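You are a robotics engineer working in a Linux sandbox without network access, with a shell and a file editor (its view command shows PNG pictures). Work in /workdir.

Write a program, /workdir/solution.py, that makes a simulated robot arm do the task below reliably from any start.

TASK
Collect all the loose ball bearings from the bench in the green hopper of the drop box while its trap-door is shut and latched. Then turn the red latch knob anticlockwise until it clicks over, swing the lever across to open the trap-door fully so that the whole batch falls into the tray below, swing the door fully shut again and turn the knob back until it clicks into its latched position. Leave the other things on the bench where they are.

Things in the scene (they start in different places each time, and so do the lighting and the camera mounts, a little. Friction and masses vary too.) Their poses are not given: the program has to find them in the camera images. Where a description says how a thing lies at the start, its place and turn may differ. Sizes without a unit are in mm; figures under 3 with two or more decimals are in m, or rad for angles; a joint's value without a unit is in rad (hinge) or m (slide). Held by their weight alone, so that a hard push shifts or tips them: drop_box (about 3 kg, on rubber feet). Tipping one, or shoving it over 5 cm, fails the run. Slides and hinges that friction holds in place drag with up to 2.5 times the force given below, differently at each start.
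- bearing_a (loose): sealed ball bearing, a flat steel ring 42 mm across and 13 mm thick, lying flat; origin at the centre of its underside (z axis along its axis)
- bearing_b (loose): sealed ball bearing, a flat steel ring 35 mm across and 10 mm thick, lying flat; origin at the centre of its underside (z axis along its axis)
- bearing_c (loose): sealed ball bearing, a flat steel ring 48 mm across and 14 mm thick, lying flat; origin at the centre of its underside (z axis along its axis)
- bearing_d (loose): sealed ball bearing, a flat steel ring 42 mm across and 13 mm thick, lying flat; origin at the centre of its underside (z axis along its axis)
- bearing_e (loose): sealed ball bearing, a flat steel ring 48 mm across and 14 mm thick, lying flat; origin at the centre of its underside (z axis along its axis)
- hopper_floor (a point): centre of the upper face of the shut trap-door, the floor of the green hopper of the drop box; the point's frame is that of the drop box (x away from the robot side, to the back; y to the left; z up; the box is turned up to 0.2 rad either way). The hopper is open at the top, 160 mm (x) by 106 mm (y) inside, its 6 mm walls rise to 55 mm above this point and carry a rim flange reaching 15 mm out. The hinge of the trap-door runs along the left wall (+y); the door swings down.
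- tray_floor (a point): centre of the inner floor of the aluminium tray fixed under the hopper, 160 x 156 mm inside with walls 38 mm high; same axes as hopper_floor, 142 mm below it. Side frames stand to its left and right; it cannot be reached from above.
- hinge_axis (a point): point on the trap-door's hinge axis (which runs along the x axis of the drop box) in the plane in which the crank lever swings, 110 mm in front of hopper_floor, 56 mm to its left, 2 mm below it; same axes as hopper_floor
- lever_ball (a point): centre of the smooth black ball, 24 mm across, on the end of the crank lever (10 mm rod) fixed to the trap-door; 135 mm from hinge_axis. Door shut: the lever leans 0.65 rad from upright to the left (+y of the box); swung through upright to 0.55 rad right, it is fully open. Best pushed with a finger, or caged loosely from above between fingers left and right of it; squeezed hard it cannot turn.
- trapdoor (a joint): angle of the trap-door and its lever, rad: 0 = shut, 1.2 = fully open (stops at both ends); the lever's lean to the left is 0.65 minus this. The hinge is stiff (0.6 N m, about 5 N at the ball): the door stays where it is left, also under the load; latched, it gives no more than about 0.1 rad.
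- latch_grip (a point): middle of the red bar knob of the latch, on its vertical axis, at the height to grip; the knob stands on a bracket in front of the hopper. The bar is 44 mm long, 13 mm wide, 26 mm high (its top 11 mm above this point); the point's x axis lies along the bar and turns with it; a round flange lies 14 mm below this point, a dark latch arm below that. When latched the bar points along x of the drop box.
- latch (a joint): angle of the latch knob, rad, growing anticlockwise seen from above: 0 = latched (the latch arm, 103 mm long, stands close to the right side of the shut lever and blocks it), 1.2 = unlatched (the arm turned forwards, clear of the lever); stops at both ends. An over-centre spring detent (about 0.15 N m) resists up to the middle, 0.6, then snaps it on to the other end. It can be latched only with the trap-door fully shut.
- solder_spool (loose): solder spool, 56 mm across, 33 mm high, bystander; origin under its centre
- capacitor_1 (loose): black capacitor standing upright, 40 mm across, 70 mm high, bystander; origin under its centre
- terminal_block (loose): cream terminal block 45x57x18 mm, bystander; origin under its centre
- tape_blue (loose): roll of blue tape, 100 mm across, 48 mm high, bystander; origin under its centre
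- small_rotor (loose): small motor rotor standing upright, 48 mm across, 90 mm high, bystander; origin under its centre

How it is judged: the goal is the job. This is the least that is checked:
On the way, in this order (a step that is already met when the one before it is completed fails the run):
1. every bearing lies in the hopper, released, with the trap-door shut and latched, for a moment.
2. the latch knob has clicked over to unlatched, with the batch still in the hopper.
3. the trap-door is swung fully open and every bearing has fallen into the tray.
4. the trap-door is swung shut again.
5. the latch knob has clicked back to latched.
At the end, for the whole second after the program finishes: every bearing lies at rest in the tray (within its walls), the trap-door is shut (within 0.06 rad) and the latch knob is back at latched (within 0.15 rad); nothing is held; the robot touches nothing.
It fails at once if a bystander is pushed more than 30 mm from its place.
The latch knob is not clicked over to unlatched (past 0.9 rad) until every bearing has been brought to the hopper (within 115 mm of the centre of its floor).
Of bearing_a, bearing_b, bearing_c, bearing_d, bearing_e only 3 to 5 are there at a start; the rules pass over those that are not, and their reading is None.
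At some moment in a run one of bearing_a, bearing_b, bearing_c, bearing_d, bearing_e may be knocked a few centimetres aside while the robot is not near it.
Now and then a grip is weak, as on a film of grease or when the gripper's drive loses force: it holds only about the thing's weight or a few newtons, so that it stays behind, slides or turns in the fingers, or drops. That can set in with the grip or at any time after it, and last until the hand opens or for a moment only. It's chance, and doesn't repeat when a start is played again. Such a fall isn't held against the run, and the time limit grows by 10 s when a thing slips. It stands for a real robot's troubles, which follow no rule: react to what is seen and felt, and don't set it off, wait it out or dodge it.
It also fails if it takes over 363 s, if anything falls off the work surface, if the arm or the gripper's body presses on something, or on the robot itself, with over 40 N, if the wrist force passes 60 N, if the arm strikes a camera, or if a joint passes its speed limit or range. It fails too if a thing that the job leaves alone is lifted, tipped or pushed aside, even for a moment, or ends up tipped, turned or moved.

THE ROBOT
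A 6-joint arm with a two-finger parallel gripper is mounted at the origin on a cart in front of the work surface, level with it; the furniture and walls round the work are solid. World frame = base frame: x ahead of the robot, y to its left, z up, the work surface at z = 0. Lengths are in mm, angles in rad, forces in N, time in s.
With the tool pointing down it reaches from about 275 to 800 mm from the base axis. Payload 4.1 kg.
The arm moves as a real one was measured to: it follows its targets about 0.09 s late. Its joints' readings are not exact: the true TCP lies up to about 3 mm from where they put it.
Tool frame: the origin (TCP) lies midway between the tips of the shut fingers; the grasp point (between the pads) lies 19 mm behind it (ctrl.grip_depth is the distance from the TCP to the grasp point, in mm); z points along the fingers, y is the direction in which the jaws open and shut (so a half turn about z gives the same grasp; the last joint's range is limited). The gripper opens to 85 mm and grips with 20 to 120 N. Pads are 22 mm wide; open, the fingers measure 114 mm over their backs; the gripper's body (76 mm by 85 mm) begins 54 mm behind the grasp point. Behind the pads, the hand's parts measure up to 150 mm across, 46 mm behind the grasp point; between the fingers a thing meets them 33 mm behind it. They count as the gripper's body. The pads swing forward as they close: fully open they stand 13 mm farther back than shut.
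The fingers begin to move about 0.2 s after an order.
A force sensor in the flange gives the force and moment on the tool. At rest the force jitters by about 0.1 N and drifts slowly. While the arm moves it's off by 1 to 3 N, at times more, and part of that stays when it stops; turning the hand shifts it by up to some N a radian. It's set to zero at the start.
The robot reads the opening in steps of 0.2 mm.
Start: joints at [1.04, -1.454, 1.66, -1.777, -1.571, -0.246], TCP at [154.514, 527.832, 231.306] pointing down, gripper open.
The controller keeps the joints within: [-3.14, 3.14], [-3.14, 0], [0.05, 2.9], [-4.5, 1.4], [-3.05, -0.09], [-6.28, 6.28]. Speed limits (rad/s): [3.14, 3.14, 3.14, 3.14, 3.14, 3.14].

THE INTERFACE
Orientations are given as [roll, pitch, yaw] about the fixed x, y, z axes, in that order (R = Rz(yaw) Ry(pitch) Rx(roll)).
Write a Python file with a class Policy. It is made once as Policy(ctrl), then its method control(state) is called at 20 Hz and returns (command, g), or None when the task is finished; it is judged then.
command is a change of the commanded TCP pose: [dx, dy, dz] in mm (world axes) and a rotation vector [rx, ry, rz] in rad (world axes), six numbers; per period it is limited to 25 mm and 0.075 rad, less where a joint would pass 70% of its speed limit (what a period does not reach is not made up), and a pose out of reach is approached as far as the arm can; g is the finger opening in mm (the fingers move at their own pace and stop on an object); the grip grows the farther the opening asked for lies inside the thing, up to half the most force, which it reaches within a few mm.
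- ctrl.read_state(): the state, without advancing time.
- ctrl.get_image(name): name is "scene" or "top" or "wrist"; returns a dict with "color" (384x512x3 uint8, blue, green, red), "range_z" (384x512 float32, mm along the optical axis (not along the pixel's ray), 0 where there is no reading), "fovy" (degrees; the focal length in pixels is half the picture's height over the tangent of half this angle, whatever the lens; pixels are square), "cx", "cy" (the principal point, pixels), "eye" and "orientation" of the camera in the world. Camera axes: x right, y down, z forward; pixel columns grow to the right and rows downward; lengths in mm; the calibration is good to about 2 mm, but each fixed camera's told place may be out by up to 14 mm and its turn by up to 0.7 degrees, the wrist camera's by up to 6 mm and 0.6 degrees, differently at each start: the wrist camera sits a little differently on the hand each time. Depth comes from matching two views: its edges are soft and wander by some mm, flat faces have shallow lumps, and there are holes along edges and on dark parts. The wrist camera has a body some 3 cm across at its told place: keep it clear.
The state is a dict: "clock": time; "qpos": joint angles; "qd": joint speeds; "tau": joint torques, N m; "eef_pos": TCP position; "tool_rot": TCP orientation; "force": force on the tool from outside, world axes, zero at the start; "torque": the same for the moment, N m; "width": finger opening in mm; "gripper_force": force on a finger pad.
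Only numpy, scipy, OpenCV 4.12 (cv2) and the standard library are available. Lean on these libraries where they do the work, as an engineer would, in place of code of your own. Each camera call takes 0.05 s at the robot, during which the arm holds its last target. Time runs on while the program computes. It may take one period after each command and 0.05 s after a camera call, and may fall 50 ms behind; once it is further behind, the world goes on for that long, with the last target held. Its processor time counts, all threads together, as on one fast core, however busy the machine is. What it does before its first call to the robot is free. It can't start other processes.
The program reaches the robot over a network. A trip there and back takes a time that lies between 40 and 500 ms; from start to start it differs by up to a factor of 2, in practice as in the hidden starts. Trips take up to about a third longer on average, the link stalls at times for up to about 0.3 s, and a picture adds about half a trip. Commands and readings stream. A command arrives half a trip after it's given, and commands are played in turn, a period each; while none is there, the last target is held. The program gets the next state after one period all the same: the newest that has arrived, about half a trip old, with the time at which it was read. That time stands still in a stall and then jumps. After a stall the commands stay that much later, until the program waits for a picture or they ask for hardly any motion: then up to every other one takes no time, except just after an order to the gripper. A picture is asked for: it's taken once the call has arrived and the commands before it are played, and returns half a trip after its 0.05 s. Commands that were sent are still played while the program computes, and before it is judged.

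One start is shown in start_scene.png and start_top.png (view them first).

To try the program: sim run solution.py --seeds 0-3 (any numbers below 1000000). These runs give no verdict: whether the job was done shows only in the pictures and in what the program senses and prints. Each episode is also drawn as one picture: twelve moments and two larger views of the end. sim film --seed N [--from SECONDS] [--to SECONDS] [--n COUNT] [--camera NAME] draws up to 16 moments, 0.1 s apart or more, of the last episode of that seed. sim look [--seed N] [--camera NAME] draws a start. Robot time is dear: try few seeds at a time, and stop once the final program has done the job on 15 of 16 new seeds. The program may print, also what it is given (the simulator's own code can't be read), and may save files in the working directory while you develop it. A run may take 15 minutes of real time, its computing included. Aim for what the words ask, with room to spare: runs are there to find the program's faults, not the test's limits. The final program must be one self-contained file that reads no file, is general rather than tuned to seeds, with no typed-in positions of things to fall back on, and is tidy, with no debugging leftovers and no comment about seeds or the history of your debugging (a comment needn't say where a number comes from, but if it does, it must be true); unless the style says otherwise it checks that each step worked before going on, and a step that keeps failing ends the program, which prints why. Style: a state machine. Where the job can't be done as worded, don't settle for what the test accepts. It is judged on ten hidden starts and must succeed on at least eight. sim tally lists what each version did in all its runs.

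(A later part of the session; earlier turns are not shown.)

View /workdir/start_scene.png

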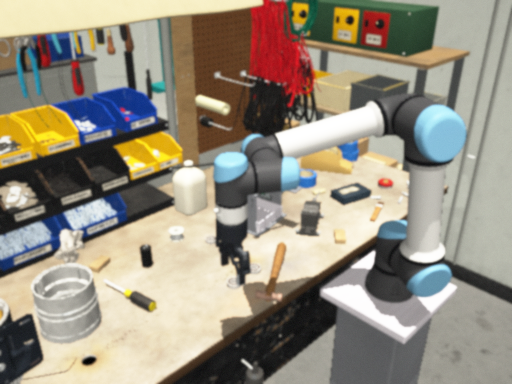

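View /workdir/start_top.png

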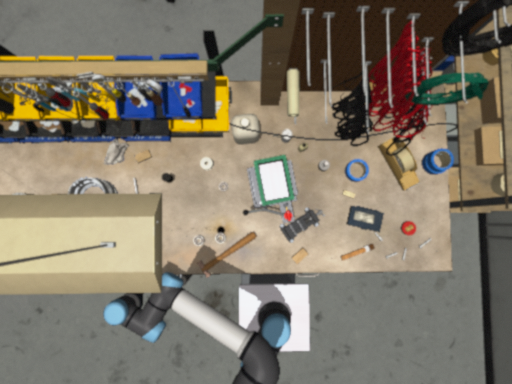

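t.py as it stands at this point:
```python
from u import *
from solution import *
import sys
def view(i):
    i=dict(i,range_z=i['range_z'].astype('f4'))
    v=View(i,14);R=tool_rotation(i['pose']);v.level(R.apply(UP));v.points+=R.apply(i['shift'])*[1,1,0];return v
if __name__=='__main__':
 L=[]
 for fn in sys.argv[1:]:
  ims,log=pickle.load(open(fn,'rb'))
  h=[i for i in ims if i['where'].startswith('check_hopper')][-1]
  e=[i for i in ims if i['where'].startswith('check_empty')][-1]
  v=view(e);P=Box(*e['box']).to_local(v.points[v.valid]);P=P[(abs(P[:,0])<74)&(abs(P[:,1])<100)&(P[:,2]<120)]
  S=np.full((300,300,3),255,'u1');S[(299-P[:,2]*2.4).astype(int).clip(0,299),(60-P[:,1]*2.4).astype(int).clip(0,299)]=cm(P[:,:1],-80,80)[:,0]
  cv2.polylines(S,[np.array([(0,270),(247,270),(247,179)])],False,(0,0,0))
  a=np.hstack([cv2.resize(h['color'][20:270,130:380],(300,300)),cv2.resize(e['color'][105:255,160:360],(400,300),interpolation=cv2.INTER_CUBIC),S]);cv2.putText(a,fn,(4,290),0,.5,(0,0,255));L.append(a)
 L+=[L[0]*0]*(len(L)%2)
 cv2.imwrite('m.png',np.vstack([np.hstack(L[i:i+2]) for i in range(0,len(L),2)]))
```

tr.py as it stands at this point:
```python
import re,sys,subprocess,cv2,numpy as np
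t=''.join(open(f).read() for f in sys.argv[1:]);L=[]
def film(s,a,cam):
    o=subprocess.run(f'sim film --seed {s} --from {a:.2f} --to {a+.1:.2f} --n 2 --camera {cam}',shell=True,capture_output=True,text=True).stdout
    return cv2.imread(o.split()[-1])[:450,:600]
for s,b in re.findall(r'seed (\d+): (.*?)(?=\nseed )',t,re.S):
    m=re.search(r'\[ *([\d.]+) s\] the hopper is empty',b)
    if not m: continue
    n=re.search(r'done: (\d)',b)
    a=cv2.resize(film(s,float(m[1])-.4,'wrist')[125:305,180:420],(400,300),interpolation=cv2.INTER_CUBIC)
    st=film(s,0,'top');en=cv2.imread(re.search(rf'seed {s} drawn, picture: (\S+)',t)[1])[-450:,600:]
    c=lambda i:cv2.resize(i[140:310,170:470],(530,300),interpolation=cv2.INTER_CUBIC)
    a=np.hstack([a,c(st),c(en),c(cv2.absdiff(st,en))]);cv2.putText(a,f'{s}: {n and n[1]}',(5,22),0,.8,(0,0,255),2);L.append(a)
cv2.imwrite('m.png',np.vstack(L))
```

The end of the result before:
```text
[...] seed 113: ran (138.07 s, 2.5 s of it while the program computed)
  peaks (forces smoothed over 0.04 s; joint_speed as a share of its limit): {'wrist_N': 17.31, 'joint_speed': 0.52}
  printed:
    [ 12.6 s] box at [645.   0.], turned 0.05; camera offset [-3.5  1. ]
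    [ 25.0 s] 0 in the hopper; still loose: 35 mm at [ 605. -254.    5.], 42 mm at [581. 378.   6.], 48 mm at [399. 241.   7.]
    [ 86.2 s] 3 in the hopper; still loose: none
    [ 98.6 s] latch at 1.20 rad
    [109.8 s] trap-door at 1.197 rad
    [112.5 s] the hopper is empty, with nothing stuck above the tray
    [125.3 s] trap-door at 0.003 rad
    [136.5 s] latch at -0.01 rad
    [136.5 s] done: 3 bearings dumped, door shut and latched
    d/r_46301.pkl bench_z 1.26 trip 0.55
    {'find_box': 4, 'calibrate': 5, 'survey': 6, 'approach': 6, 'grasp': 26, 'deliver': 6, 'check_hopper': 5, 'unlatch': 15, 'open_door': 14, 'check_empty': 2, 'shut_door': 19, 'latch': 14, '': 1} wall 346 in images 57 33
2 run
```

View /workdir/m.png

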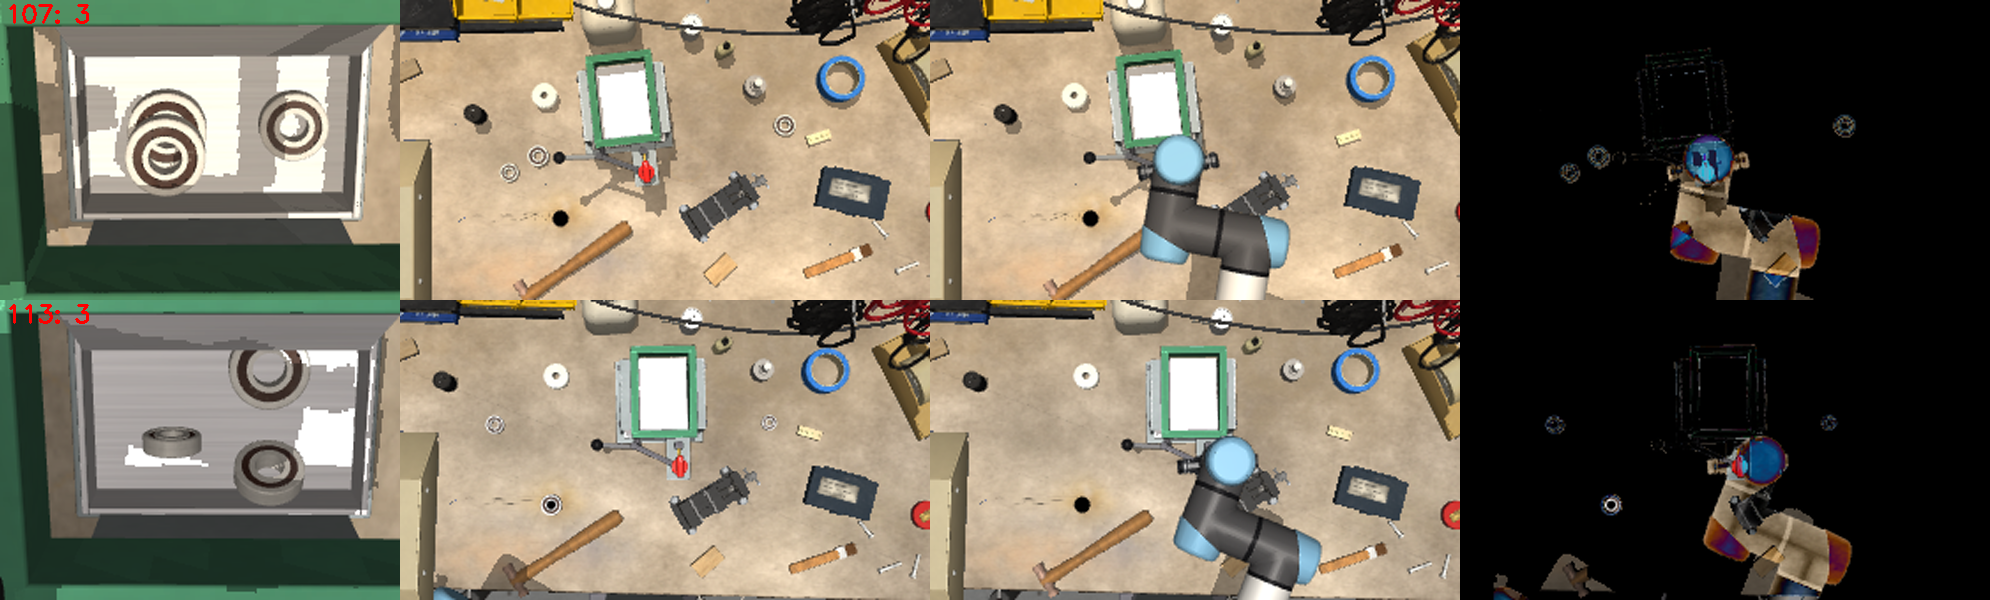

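```bash
cd /workdir; cat > a6.py <<'E'
from t import *
L=[]
for i in pickle.load(open('d/r_46301.pkl','rb'))[0]:
    if i['where'].startswith(('survey','approach')) and i['st']['clock']<72:
      v=view(i)
      for c in (np.array([399,241,7.]),np.array([605,-254,5.])):
       if v.coverage(c)>.3:
        B=[b for b in find_flat_bearings(v) if np.linalg.norm(b.centre-c)<12]
        c=B[0].centre if B else c
        P=v.points[v.between(6,17)];r=np.linalg.norm(P[:,:2]-c[:2],axis=1)
        print(i['where'][:8],round(v.coverage(c),2),[b.diameter for b in B],np.percentile(r[r<28],[1,10,50,99]) if (r<28).any() else '')
E
python3 a6.py; md5sum solution.py; sim run solution.py --seeds 200-203 > c1.txt; grep -v "is in the hopper\|drawn" c1.txt; python3 tr.py c1.txt
```

View /workdir/m.png

```text
survey/l 0.36 [] [ 9.819 12.549 19.428 26.356]
survey/l 1.0 [35.0] [ 4.698  8.648 13.382 19.904]
survey/l 1.0 [35.0] [ 7.104  8.749 13.073 17.766]
survey/l 0.93 [48.0] [ 9.729 11.944 19.354 26.996]
survey/l 0.9 [48.0] [11.459 13.607 19.222 25.712]
survey/l 0.91 [48.0] [11.066 12.655 19.384 26.403]
approach 1.0 [35.0] [ 6.567  8.586 13.405 18.648]
approach 0.94 [48.0] [10.361 11.839 18.649 26.43 ]
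534b067baafcc940a6d8bfb7fde0a9c3  solution.py
seed 200: ran (131.85 s, 2.52 s of it while the program computed)
  peaks (forces smoothed over 0.04 s; joint_speed as a share of its limit): {'wrist_N': 19.42, 'joint_speed': 0.54}
  printed:
    [ 11.6 s] box at [610.  15.], turned -0.12; camera offset [0.2 1.3]
    [ 23.3 s] 0 in the hopper; still loose: 48 mm at [ 620. -332.    7.], 42 mm at [432. 353.   6.], 48 mm at [535. 388.   7.]
    [ 82.7 s] 3 in the hopper; still loose: none
    [ 94.2 s] latch at 1.20 rad
    [104.7 s] trap-door at 1.197 rad
    [107.3 s] the hopper is empty, with nothing stuck above the tray
    [119.8 s] trap-door at -0.005 rad
    [130.4 s] latch at -0.00 rad
    [130.4 s] done: 3 bearings dumped, door shut and latched
seed 201: ran (163.68 s, 3.72 s of it while the program computed)
  peaks (forces smoothed over 0.04 s; joint_speed as a share of its limit): {'wrist_N': 17.49, 'joint_speed': 0.51}
  printed:
    [ 12.2 s] box at [663.  52.], turned 0.03; camera offset [2. 2.]
    [ 24.6 s] 0 in the hopper; still loose: 48 mm at [ 588. -327.    7.], 35 mm at [503. 229.   5.], 42 mm at [420. 472.   6.]
    [ 37.5 s] the bearing slipped out on lifting
    [ 50.1 s] 0 in the hopper; still loose: 48 mm at [ 588. -327.    7.], 35 mm at [502. 228.   5.], 42 mm at [419. 473.   6.]
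    [112.0 s] 3 in the hopper; still loose: none
    [124.2 s] latch at 1.20 rad
    [135.2 s] trap-door at 1.211 rad
    [137.9 s] the hopper is empty, with nothing stuck above the tray
    [150.8 s] trap-door at -0.010 rad
    [162.2 s] latch at -0.00 rad
    [162.2 s] done: 3 bearings dumped, door shut and latched
seed 202: ran (173.83 s, 3.11 s of it while the program computed)
  peaks (forces smoothed over 0.04 s; joint_speed as a share of its limit): {'wrist_N': 19.95, 'joint_speed': 0.52}
  printed:
    [ 11.6 s] box at [648.  52.], turned 0.08; camera offset [5.6 3.7]
    [ 23.0 s] 0 in the hopper; still loose: 35 mm at [ 604. -203.    5.], 48 mm at [493. 240.   7.], 48 mm at [362. 311.   7.], 42 mm at [603. 394.   6.], 42 mm at [645. 294.   6.]
    [ 50.0 s] a bearing has moved since the survey
    [125.1 s] 5 in the hopper; still loose: none
    [136.5 s] latch at 1.21 rad
    [147.0 s] trap-door at 1.212 rad
    [149.5 s] the hopper is empty, with nothing stuck above the tray
    [161.9 s] trap-door at -0.021 rad
    [172.4 s] latch at 0.01 rad
    [172.4 s] done: 5 bearings dumped, door shut and latched
seed 203: ran (134.72 s, 2.59 s of it while the program computed)
  peaks (forces smoothed over 0.04 s; joint_speed as a share of its limit): {'wrist_N': 18.43, 'joint_speed': 0.52}
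  printed:
    [ 11.8 s] box at [593.  47.], turned -0.11; camera offset [ 3.5 -0.5]
    [ 23.8 s] 0 in the hopper; still loose: 42 mm at [500. 438.   6.], 35 mm at [375. 338.   5.], 42 mm at [386. 199.   6.]
    [ 83.7 s] 3 in the hopper; still loose: none
    [ 95.8 s] latch at 1.19 rad
    [106.7 s] trap-door at 1.208 rad
    [109.3 s] the hopper is empty, with nothing stuck above the tray
    [122.3 s] trap-door at -0.013 rad
    [133.3 s] latch at 0.00 rad
    [133.3 s] done: 3 bearings dumped, door shut and latched
4 run
```

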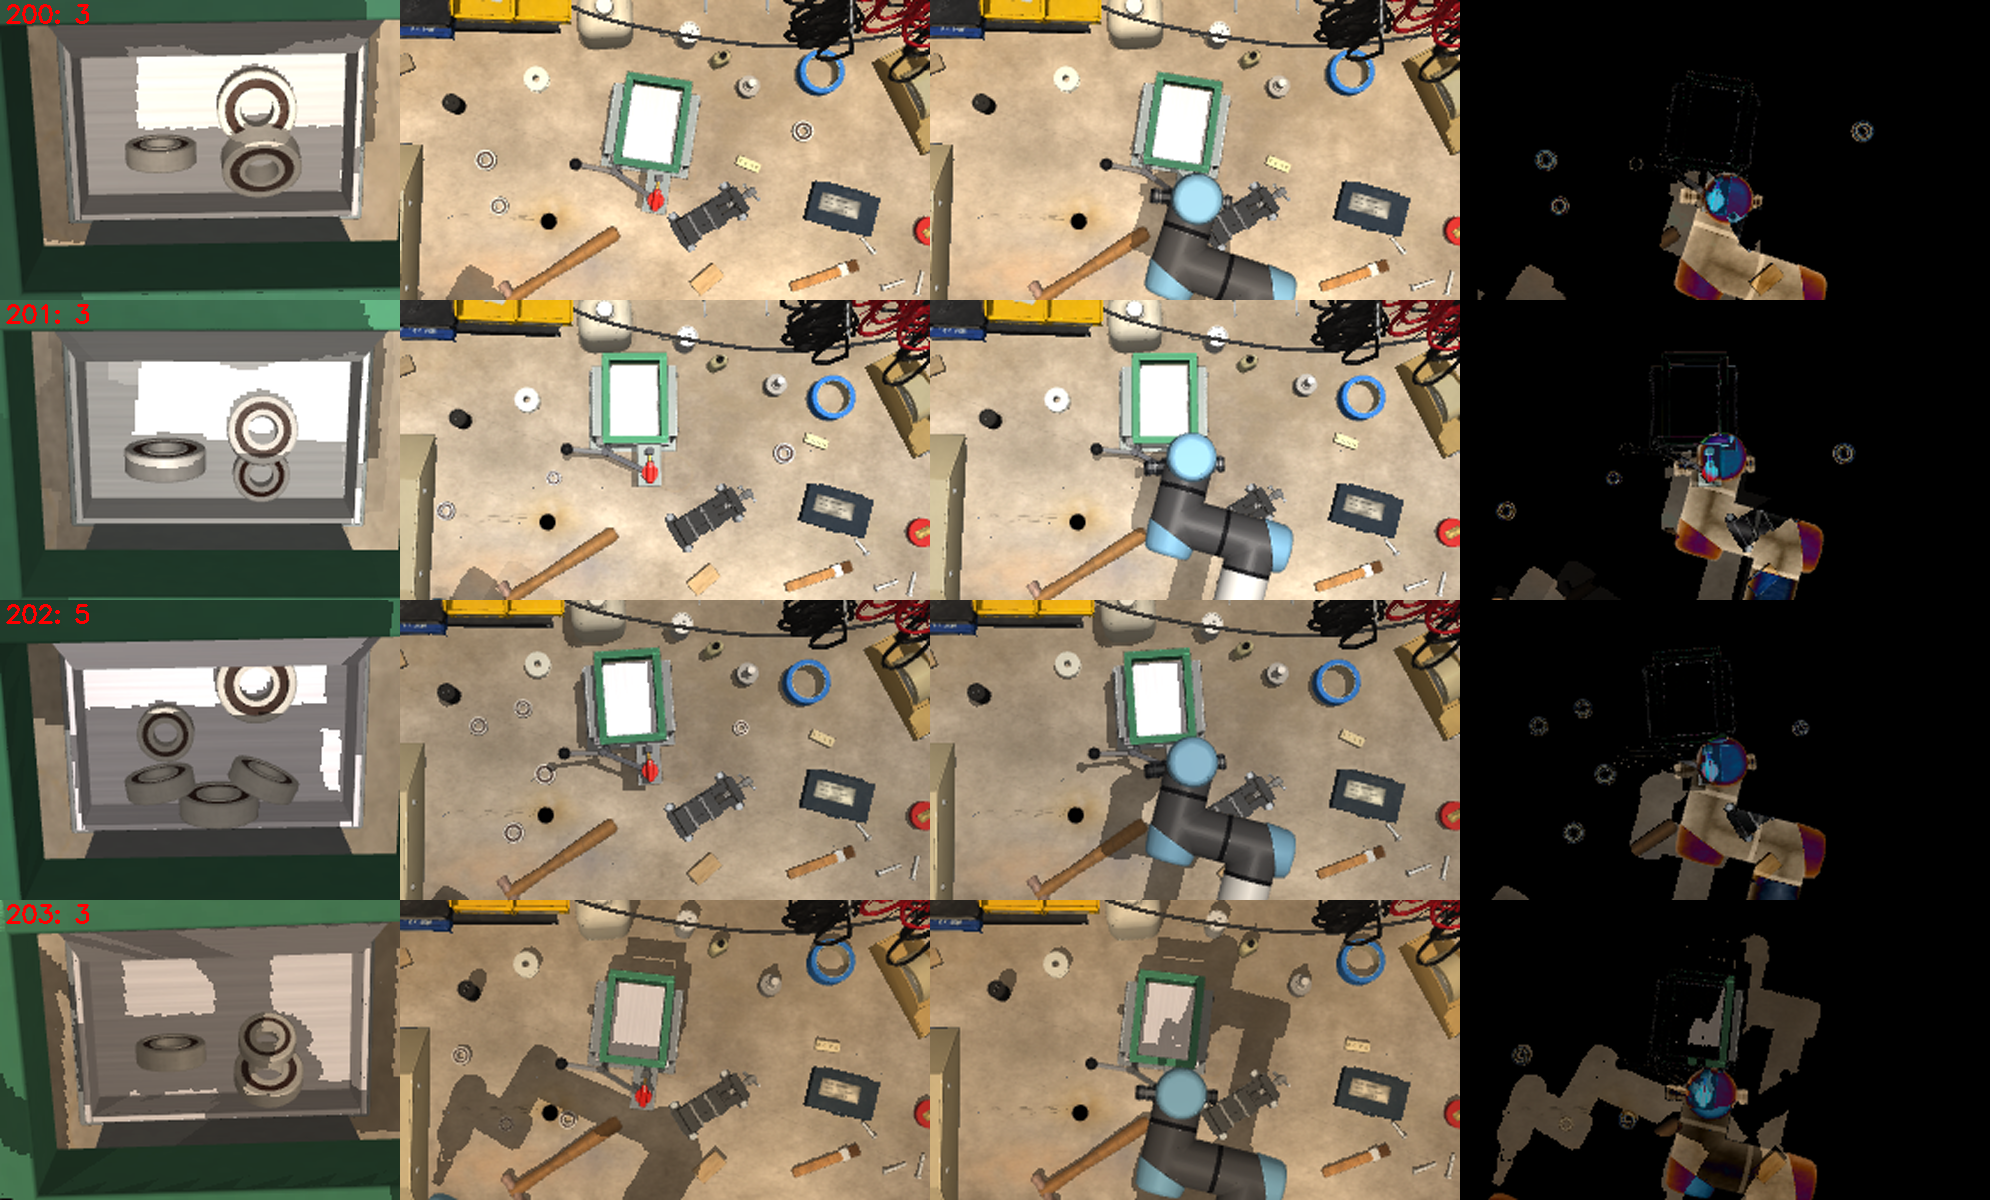

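```bash
cd /workdir; sim run solution.py --seeds 204-207 > c2.txt; grep -v "is in the hopper\|drawn" c2.txt; python3 tr.py c2.txt; cp m.png m3.png; if [ $(grep -c "done:" c2.txt) = 4 ]; then sim run solution.py --seeds 208-211 > c3.txt; grep -v "is in the hopper\|drawn" c3.txt; python3 tr.py c3.txt; fi
```

View /workdir/m3.png

View /workdir/m.png

```text
seed 204: ran (172.89 s, 4.08 s of it while the program computed)
  peaks (forces smoothed over 0.04 s; joint_speed as a share of its limit): {'wrist_N': 17.2, 'joint_speed': 0.5}
  printed:
    [ 11.8 s] box at [661. 147.], turned -0.10; camera offset [2.  1.3]
    [ 23.5 s] 0 in the hopper; still loose: 48 mm at [ 631. -239.    7.], 42 mm at [438. 324.   6.], 35 mm at [481. 217.   5.], 48 mm at [521. 211.   7.]
    [ 49.9 s] a bearing has moved since the survey
    [ 63.0 s] 1 in the hopper; still loose: 48 mm at [ 631. -239.    7.], 35 mm at [477. 217.   5.], 48 mm at [520. 212.   7.]
    [123.3 s] 4 in the hopper; still loose: none
    [134.9 s] latch at 1.20 rad
    [145.6 s] trap-door at 1.198 rad
    [148.2 s] the hopper is empty, with nothing stuck above the tray
    [160.8 s] trap-door at 0.000 rad
    [171.5 s] latch at 0.00 rad
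    [171.5 s] done: 4 bearings dumped, door shut and latched
seed 205: ran (136.8 s, 2.52 s of it while the program computed)
  peaks (forces smoothed over 0.04 s; joint_speed as a share of its limit): {'wrist_N': 17.31, 'joint_speed': 0.52}
  printed:
    [ 11.6 s] box at [655.  66.], turned -0.12; camera offset [-3.1  3.3]
    [ 23.2 s] 0 in the hopper; still loose: 48 mm at [378. 469.   7.], 48 mm at [459. 532.   7.], 42 mm at [554. 203.   6.]
    [ 87.8 s] 3 in the hopper; still loose: none
    [ 99.4 s] latch at 1.21 rad
    [109.8 s] trap-door at 1.203 rad
    [112.3 s] the hopper is empty, with nothing stuck above the tray
    [124.7 s] trap-door at -0.004 rad
    [135.4 s] latch at 0.01 rad
    [135.4 s] done: 3 bearings dumped, door shut and latched
seed 206: ran (159.68 s, 2.61 s of it while the program computed)
  peaks (forces smoothed over 0.04 s; joint_speed as a share of its limit): {'wrist_N': 17.0, 'joint_speed': 0.59}
  printed:
    [ 11.7 s] box at [580.  91.], turned -0.05; camera offset [-1.   0.7]
    [ 23.8 s] 0 in the hopper; still loose: 48 mm at [ 565. -245.    7.], 42 mm at [396. 289.   6.], 35 mm at [390. 183.   5.], 48 mm at [466. 407.   7.]
    [ 65.5 s] a bearing has moved since the survey
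    [108.7 s] 4 in the hopper; still loose: none
    [120.9 s] latch at 1.21 rad
    [131.7 s] trap-door at 1.199 rad
    [134.4 s] the hopper is empty, with nothing stuck above the tray
    [147.3 s] trap-door at -0.009 rad
    [158.2 s] latch at -0.00 rad
    [158.2 s] done: 4 bearings dumped, door shut and latched
seed 207: ran (147.76 s, 3.04 s of it while the program computed)
  peaks (forces smoothed over 0.04 s; joint_speed as a share of its limit): {'wrist_N': 16.4, 'joint_speed': 0.52}
  printed:
    [ 11.9 s] box at [605.  88.], turned 0.03; camera offset [-3.   3.2]
    [ 24.1 s] 0 in the hopper; still loose: 42 mm at [551. 260.   6.], 48 mm at [415. 329.   7.], 35 mm at [456. 147.   5.]
    [ 53.8 s] a bearing has moved since the survey
    [ 96.5 s] 3 in the hopper; still loose: none
    [108.6 s] latch at 1.20 rad
    [119.6 s] trap-door at 1.204 rad
    [122.3 s] the hopper is empty, with nothing stuck above the tray
    [135.2 s] trap-door at -0.005 rad
    [146.3 s] latch at -0.01 rad
    [146.3 s] done: 3 bearings dumped, door shut and latched
4 run
seed 208: ran (156.17 s, 2.6 s of it while the program computed)
  peaks (forces smoothed over 0.04 s; joint_speed as a share of its limit): {'wrist_N': 19.52, 'joint_speed': 0.53}
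  printed:
    [ 12.2 s] box at [605.  20.], turned 0.02; camera offset [-0.1 -2.1]
    [ 24.5 s] 0 in the hopper; still loose: 42 mm at [ 671. -257.    6.], 48 mm at [437. 515.   7.], 35 mm at [567. 420.   5.], 48 mm at [370. 464.   7.]
    [ 47.6 s] a bearing has moved since the survey
    [104.7 s] 4 in the hopper; still loose: none
    [117.0 s] latch at 1.21 rad
    [127.9 s] trap-door at 1.205 rad
    [130.6 s] the hopper is empty, with nothing stuck above the tray
    [143.6 s] trap-door at -0.002 rad
    [154.7 s] latch at 0.00 rad
    [154.7 s] done: 4 bearings dumped, door shut and latched
seed 209: ran (171.03 s, 3.38 s of it while the program computed)
  peaks (forces smoothed over 0.04 s; joint_speed as a share of its limit): {'wrist_N': 18.52, 'joint_speed': 0.59}
  printed:
    [ 12.2 s] box at [617.  71.], turned -0.18; camera offset [1.8 1.5]
    [ 24.6 s] 0 in the hopper; still loose: 42 mm at [ 553. -260.    6.], 48 mm at [503. 319.   7.], 42 mm at [419. 441.   6.], 35 mm at [450. 370.   5.], 48 mm at [557. 387.   7.]
    [119.0 s] 5 in the hopper; still loose: none
    [131.3 s] latch at 1.20 rad
    [142.5 s] trap-door at 1.199 rad
    [145.2 s] the hopper is empty, with nothing stuck above the tray
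    [158.2 s] trap-door at -0.004 rad
    [169.5 s] latch at 0.00 rad
    [169.5 s] done: 5 bearings dumped, door shut and latched
seed 210: ran (171.62 s, 4.46 s of it while the program computed)
  peaks (forces smoothed over 0.04 s; joint_speed as a share of its limit): {'wrist_N': 17.61, 'joint_speed': 0.52}
  printed:
    [ 11.7 s] box at [588. 101.], turned 0.06; camera offset [ 5.7 -3.5]
    [ 23.5 s] 0 in the hopper; still loose: 48 mm at [626. 331.   7.], 42 mm at [ 671. -180.    6.], 35 mm at [365. 314.   5.], 48 mm at [558. 382.   7.], 42 mm at [407. 135.   6.]
    [ 79.7 s] a bearing has moved since the survey
    [121.4 s] 5 in the hopper; still loose: none
    [133.4 s] latch at 1.19 rad
    [144.2 s] trap-door at 1.202 rad
    [146.7 s] the hopper is empty, with nothing stuck above the tray
    [159.3 s] trap-door at -0.011 rad
    [170.2 s] latch at 0.01 rad
    [170.2 s] done: 5 bearings dumped, door shut and latched
seed 211: ran (139.8 s, 2.15 s of it while the program computed)
  peaks (forces smoothed over 0.04 s; joint_speed as a share of its limit): {'wrist_N': 14.23, 'joint_speed': 0.52}
  printed:
    [ 12.1 s] box at [650.  44.], turned 0.06; camera offset [-1.   1.2]
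    [ 24.2 s] 0 in the hopper; still loose: 42 mm at [509. 241.   6.], 42 mm at [481. 351.   6.], 48 mm at [503. 505.   7.]
    [ 88.8 s] 3 in the hopper; still loose: none
    [101.0 s] latch at 1.21 rad
    [111.8 s] trap-door at 1.204 rad
    [114.4 s] the hopper is empty, with nothing stuck above the tray
    [127.4 s] trap-door at -0.012 rad
    [138.4 s] latch at 0.00 rad
    [138.4 s] done: 3 bearings dumped, door shut and latched
4 run
```

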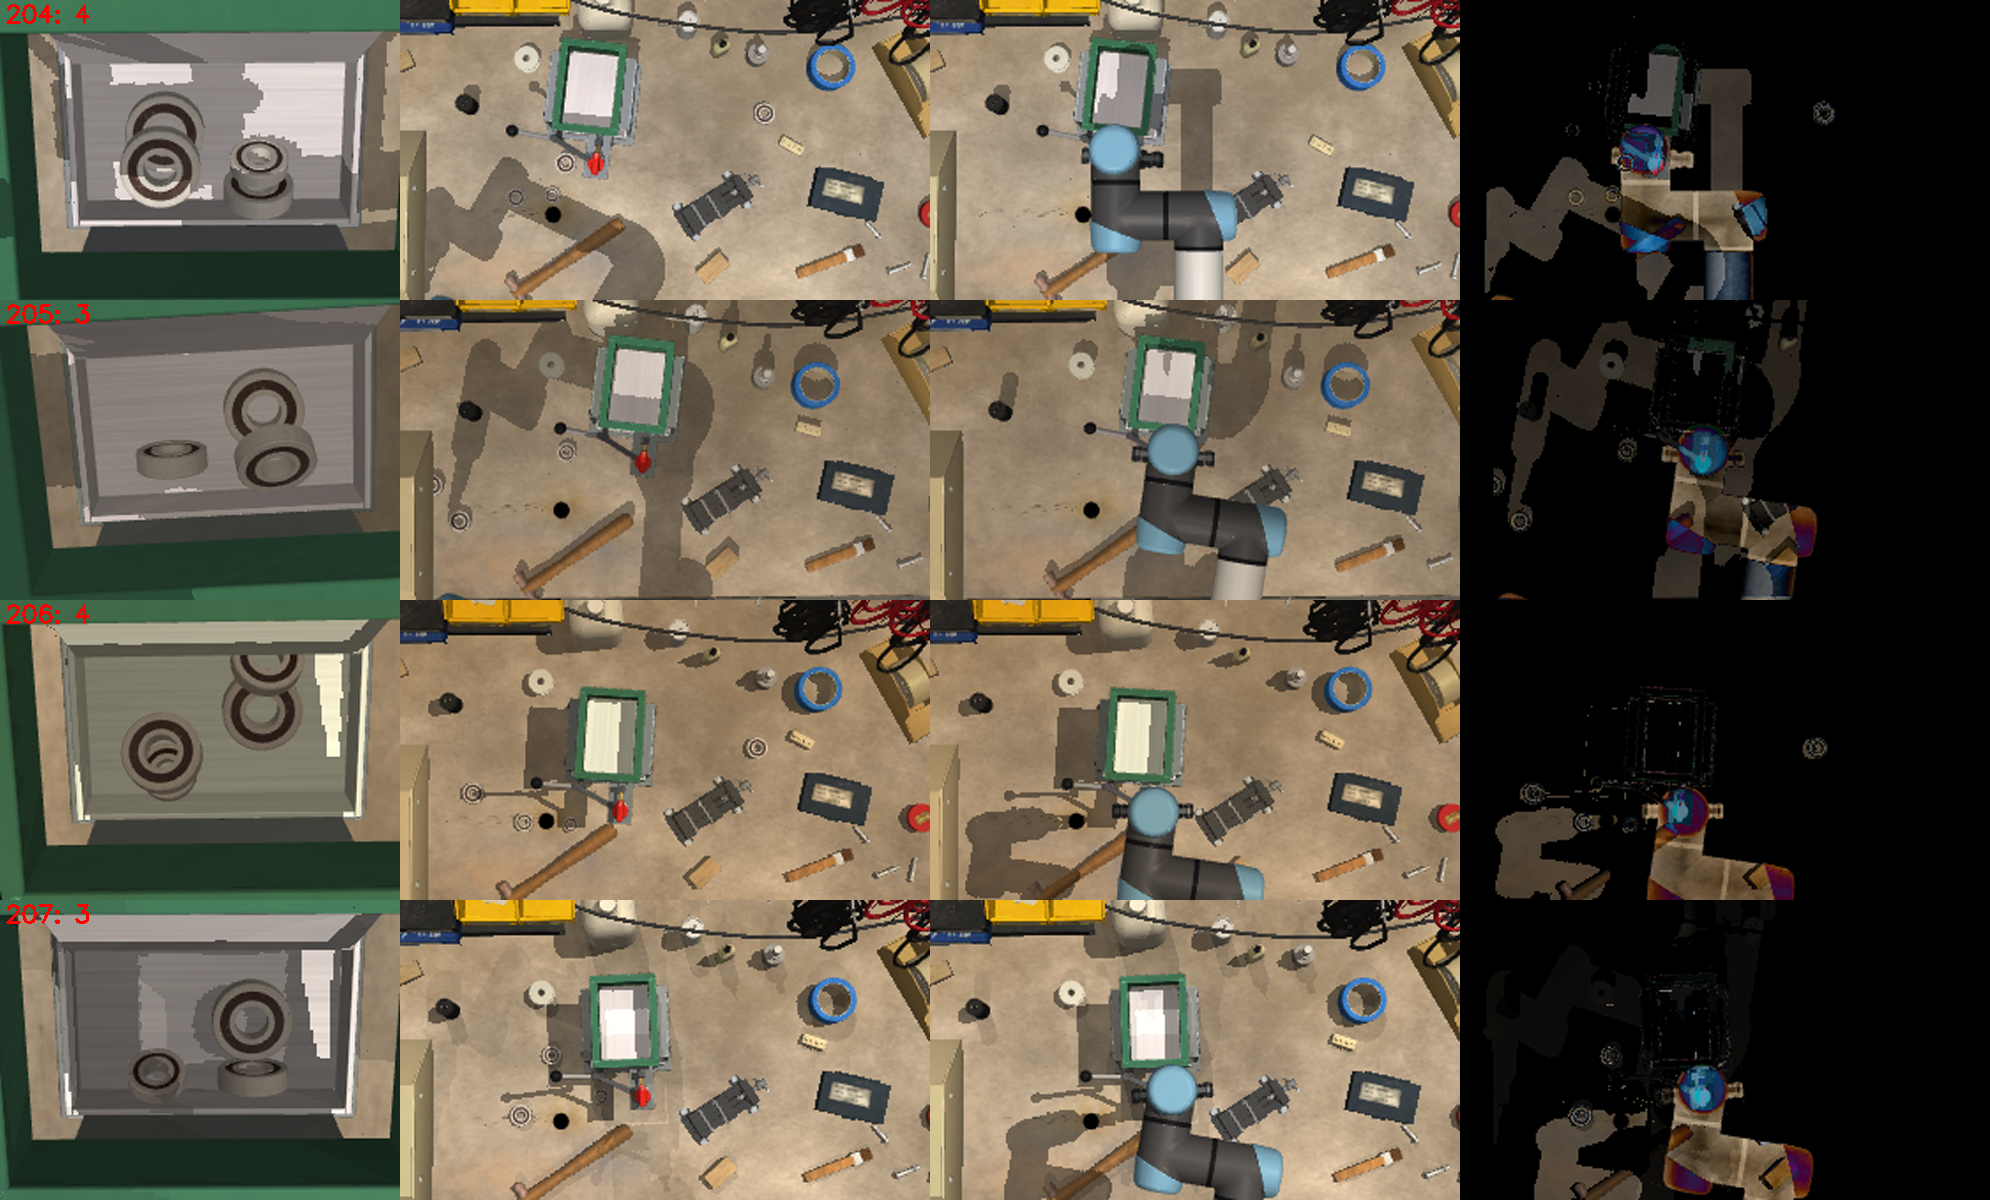

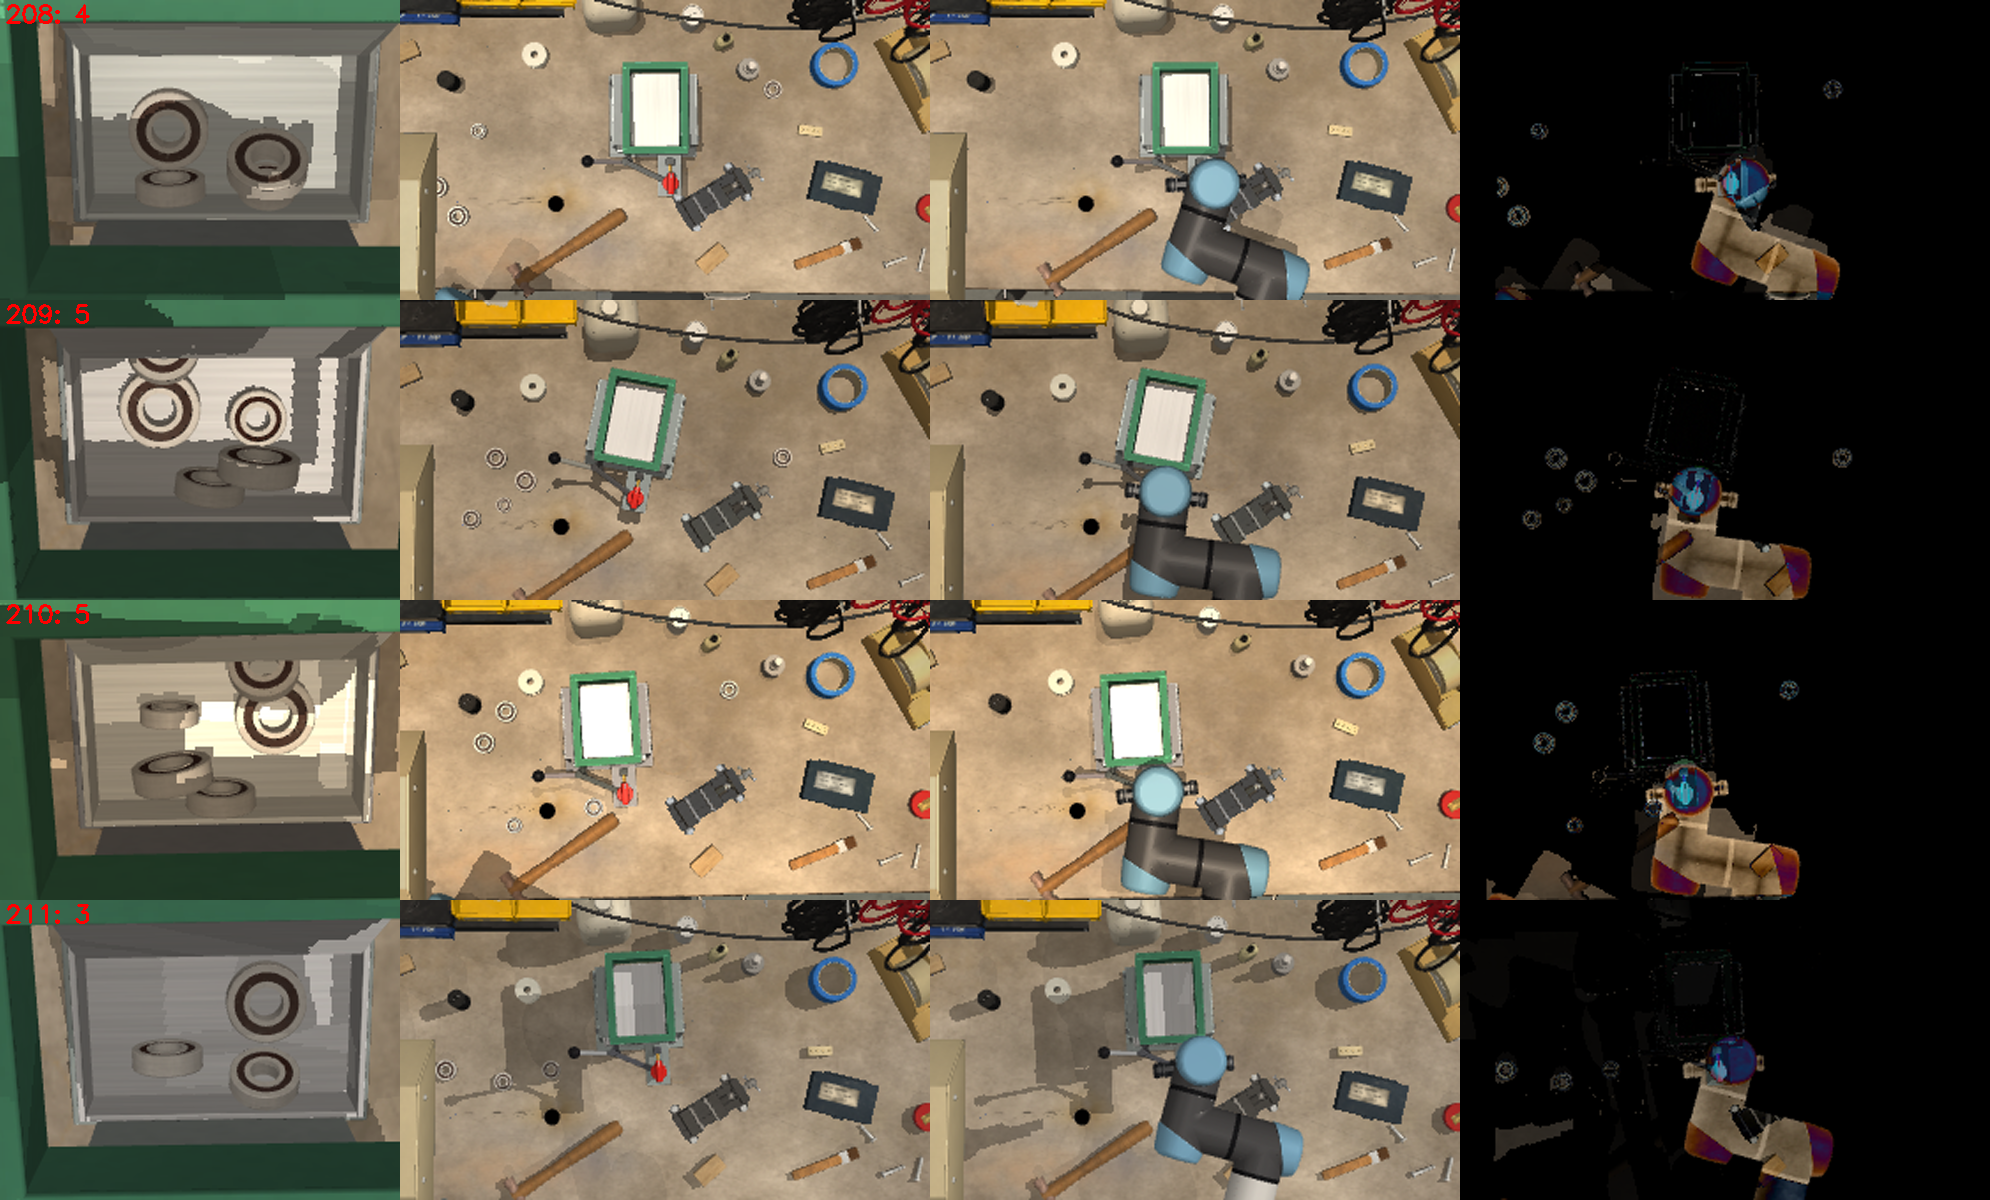

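```bash
cd /workdir; f=$(sim film --seed 208 --from 128.9 --to 130.1 --n 4 --camera wrist | awk '{print $2}'); python3 -c "
import cv2,numpy as np;i=cv2.imread('$f');cv2.imwrite('m3.png',cv2.resize(np.hstack([i[:330,750:1080],i[450:780,150:480],i[450:780,750:1080]]),None,fx=2,fy=2,interpolation=cv2.INTER_CUBIC))"
sim run solution.py --seeds 212-215 > c4.txt; grep -v "is in the hopper\|drawn" c4.txt; python3 tr.py c4.txt; md5sum solution.py; sim tally
```

View /workdir/m3.png

View /workdir/m.png

```text
seed 212: ran (161.63 s, 2.92 s of it while the program computed)
  peaks (forces smoothed over 0.04 s; joint_speed as a share of its limit): {'wrist_N': 20.2, 'joint_speed': 0.53}
  printed:
    [ 11.4 s] box at [609.  77.], turned 0.13; camera offset [5.9 3.5]
    [ 22.9 s] 0 in the hopper; still loose: 42 mm at [481. 261.   6.], 42 mm at [ 620. -131.    6.], 35 mm at [436. 504.   5.], 48 mm at [453. 359.   7.], 48 mm at [370. 252.   7.]
    [112.8 s] 5 in the hopper; still loose: none
    [124.5 s] latch at 1.19 rad
    [134.8 s] trap-door at 1.205 rad
    [137.3 s] the hopper is empty, with nothing stuck above the tray
    [149.7 s] trap-door at -0.008 rad
    [160.2 s] latch at 0.00 rad
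    [160.2 s] done: 5 bearings dumped, door shut and latched
seed 213: ran (160.2 s, 2.67 s of it while the program computed)
  peaks (forces smoothed over 0.04 s; joint_speed as a share of its limit): {'wrist_N': 17.58, 'joint_speed': 0.51}
  printed:
    [ 12.5 s] box at [668.  12.], turned -0.04; camera offset [ 3.4 -0.8]
    [ 25.4 s] 0 in the hopper; still loose: 42 mm at [ 677. -223.    6.], 42 mm at [505. 447.   6.], 35 mm at [505. 333.   5.], 48 mm at [520. 247.   7.]
    [107.3 s] 4 in the hopper; still loose: none
    [119.8 s] latch at 1.20 rad
    [131.1 s] trap-door at 1.200 rad
    [133.8 s] the hopper is empty, with nothing stuck above the tray
    [147.1 s] trap-door at 0.001 rad
    [158.7 s] latch at -0.01 rad
    [158.7 s] done: 4 bearings dumped, door shut and latched
seed 214: ran (134.19 s, 2.17 s of it while the program computed)
  peaks (forces smoothed over 0.04 s; joint_speed as a share of its limit): {'wrist_N': 19.12, 'joint_speed': 0.53}
  printed:
    [ 11.9 s] box at [602.  19.], turned 0.17; camera offset [-1.1 -0.2]
    [ 23.8 s] 0 in the hopper; still loose: 42 mm at [487. 435.   6.], 42 mm at [358. 437.   6.], 48 mm at [409. 251.   7.]
    [ 83.8 s] 3 in the hopper; still loose: none
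    [ 95.7 s] latch at 1.21 rad
    [106.5 s] trap-door at 1.208 rad
    [109.0 s] the hopper is empty, with nothing stuck above the tray
    [121.8 s] trap-door at -0.010 rad
    [132.8 s] latch at 0.01 rad
    [132.8 s] done: 3 bearings dumped, door shut and latched
seed 215: ran (129.57 s, 2.41 s of it while the program computed)
  peaks (forces smoothed over 0.04 s; joint_speed as a share of its limit): {'wrist_N': 20.05, 'joint_speed': 0.52}
  printed:
    [ 11.7 s] box at [665.  24.], turned 0.15; camera offset [-0.3 -0.3]
    [ 23.4 s] 0 in the hopper; still loose: 48 mm at [ 658. -142.    7.], 42 mm at [587. 378.   6.], 48 mm at [421. 281.   7.]
    [ 80.7 s] 3 in the hopper; still loose: none
    [ 92.3 s] latch at 1.19 rad
    [102.7 s] trap-door at 1.191 rad
    [105.2 s] the hopper is empty, with nothing stuck above the tray
    [117.6 s] trap-door at 0.006 rad
    [128.2 s] latch at -0.00 rad
    [128.2 s] done: 3 bearings dumped, door shut and latched
4 run
534b067baafcc940a6d8bfb7fde0a9c3  solution.py
version 1, p0.py: 1 runs, on seeds 4; peak wrist force 0 N, highest fall 0 mm, largest shift of a thing to be left alone 0 mm
version 2, p1.py: 2 runs, on seeds 2,4; peak wrist force 3 N, highest fall 0 mm, largest shift of a thing to be left alone 0 mm
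version 3, dbg.py: 1 runs, on seeds 4; peak wrist force 19 N, highest fall 31 mm, largest shift of a thing to be left alone 0 mm
version 4, dbg.py: 3 runs, on seeds 1-3; peak wrist force 18 N, highest fall 42 mm, largest shift of a thing to be left alone 0 mm
version 5, droptest.py: 3 runs, on seeds 5-7; peak wrist force 40 N, highest fall 800 mm, largest shift of a thing to be left alone 0 mm
version 6, droptest.py: 2 runs, on seeds 5-6; peak wrist force 13 N, highest fall 710 mm, largest shift of a thing to be left alone 0 mm
version 7, solution.py: 4 runs, on seeds 100-103; peak wrist force 21 N, highest fall 44 mm, largest shift of a thing to be left alone 0 mm
version 8, solution.py: 12 runs, on seeds 100,104-114; peak wrist force 20 N, highest fall 45 mm, largest shift of a thing to be left alone 0 mm
version 9, dbg.py: 2 runs, on seeds 107,113; peak wrist force 17 N, highest fall 34 mm, largest shift of a thing to be left alone 0 mm
version 10, solution.py as it stands: 16 runs, on seeds 200-215; peak wrist force 20 N, highest fall 50 mm, largest shift of a thing to be left alone 0 mm
```

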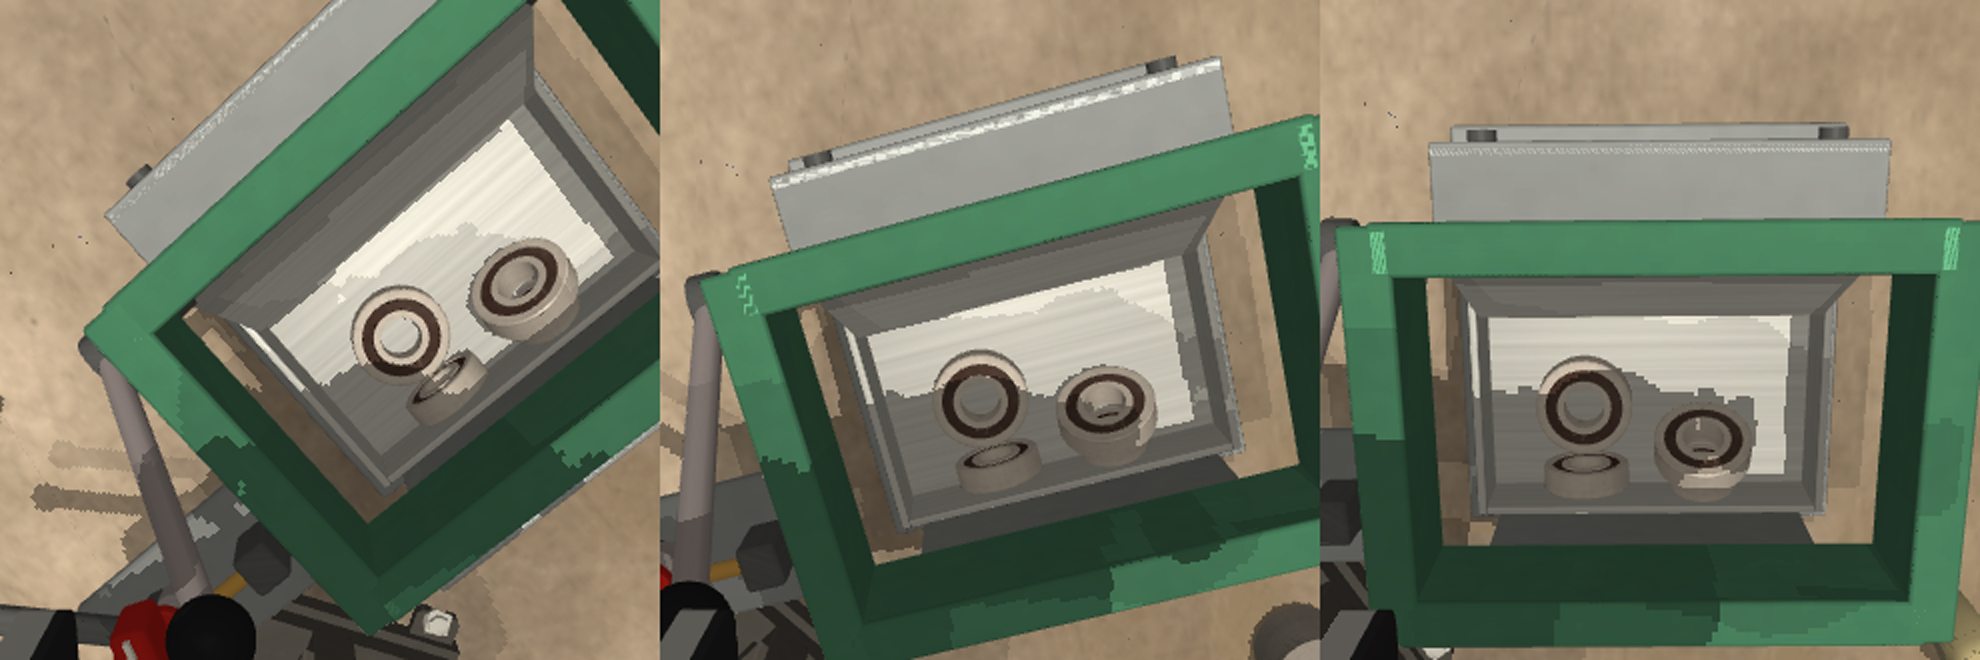

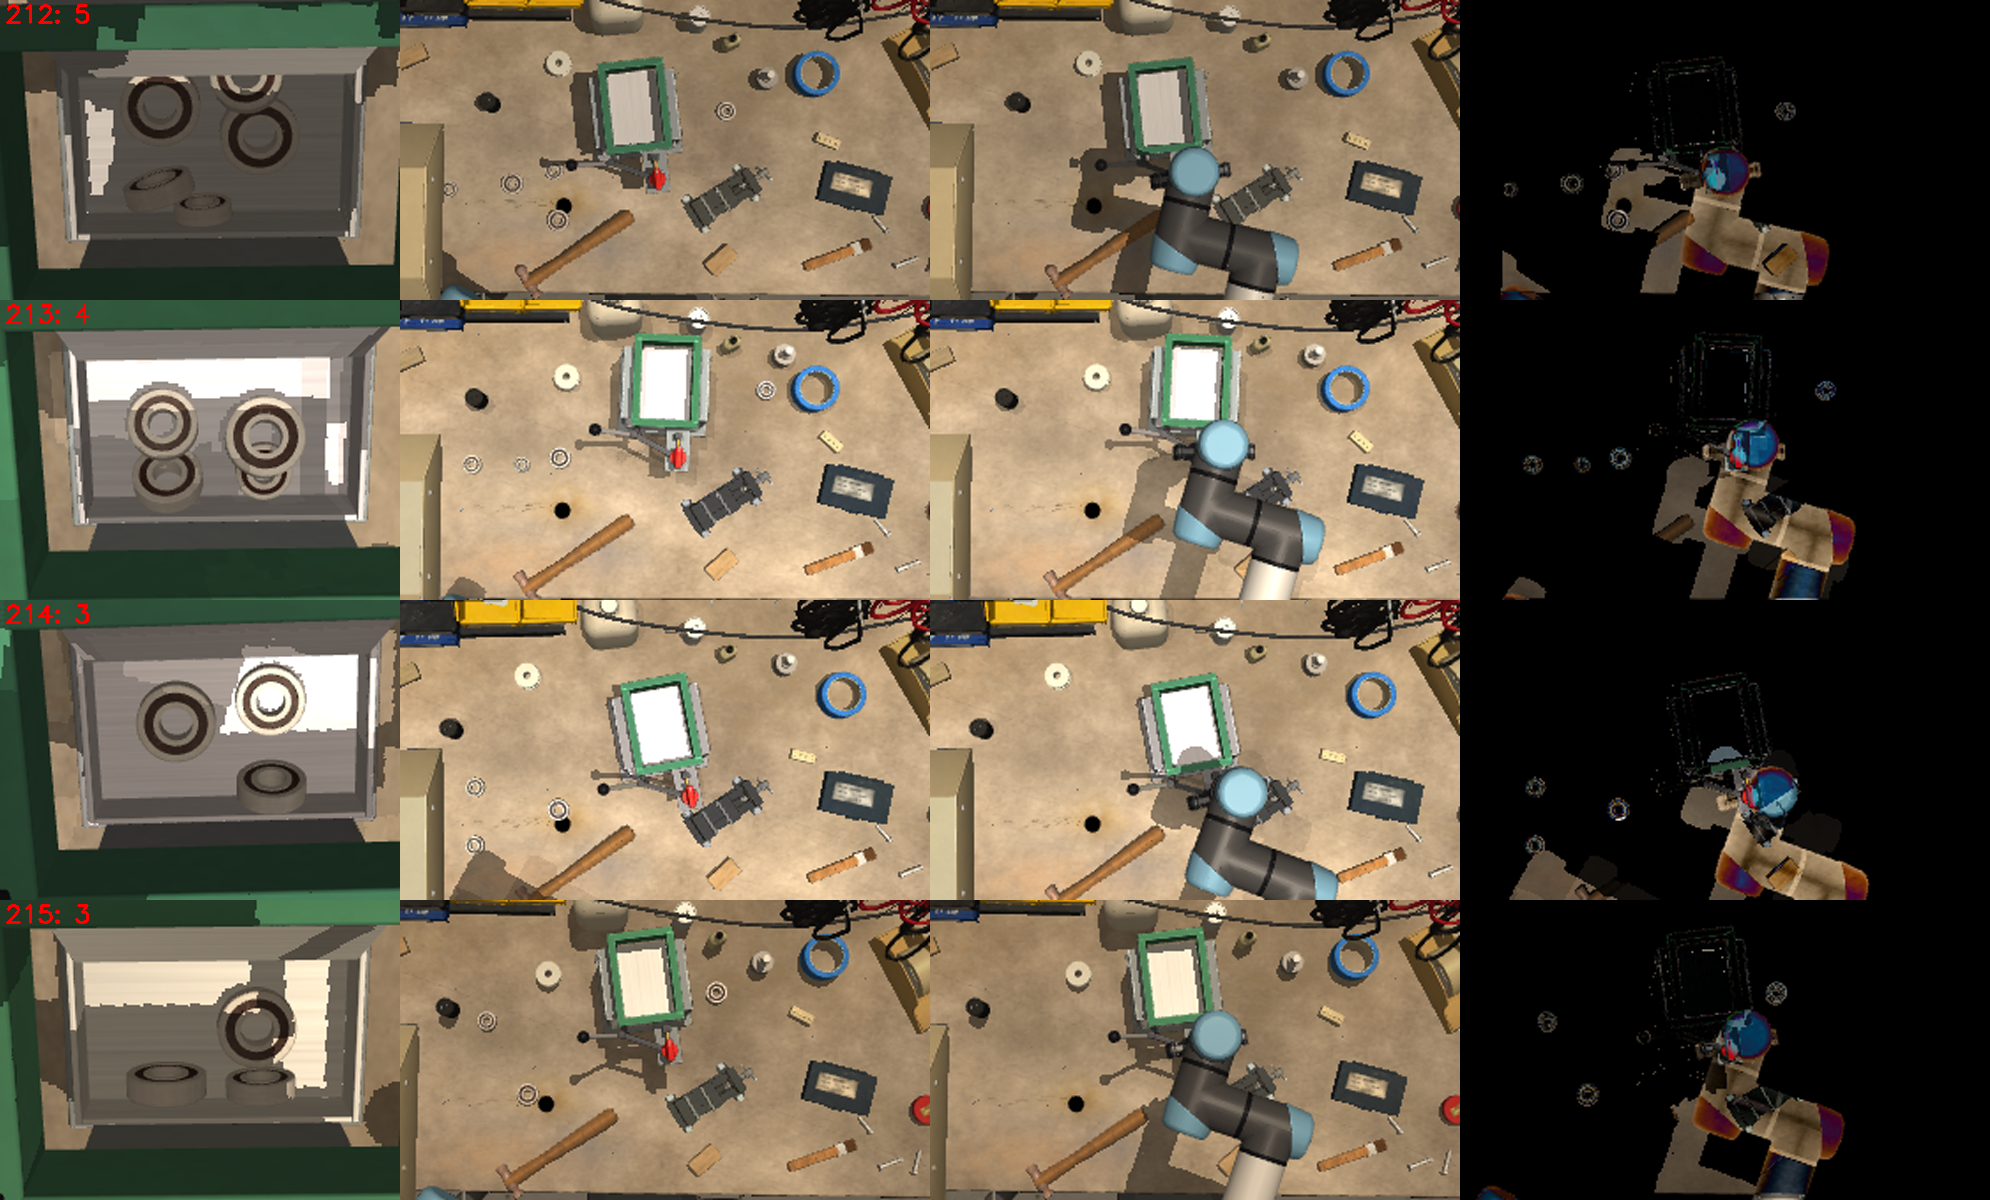

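```bash
cd /workdir; rm -rf d __pycache__ a[1-6].py p[01].py dbg.py drop.py droptest.py old.py mk.py ed.py u.py v.py f.py t.py tr.py m.png m2.png m3.png b[1-5].txt c[1-4].txt; grep -niE "seed|pickle|open\(|debug" solution.py; md5sum solution.py; ls
```

```text
534b067baafcc940a6d8bfb7fde0a9c3  solution.py
pics
solution.py
start_scene.png
start_top.png
```

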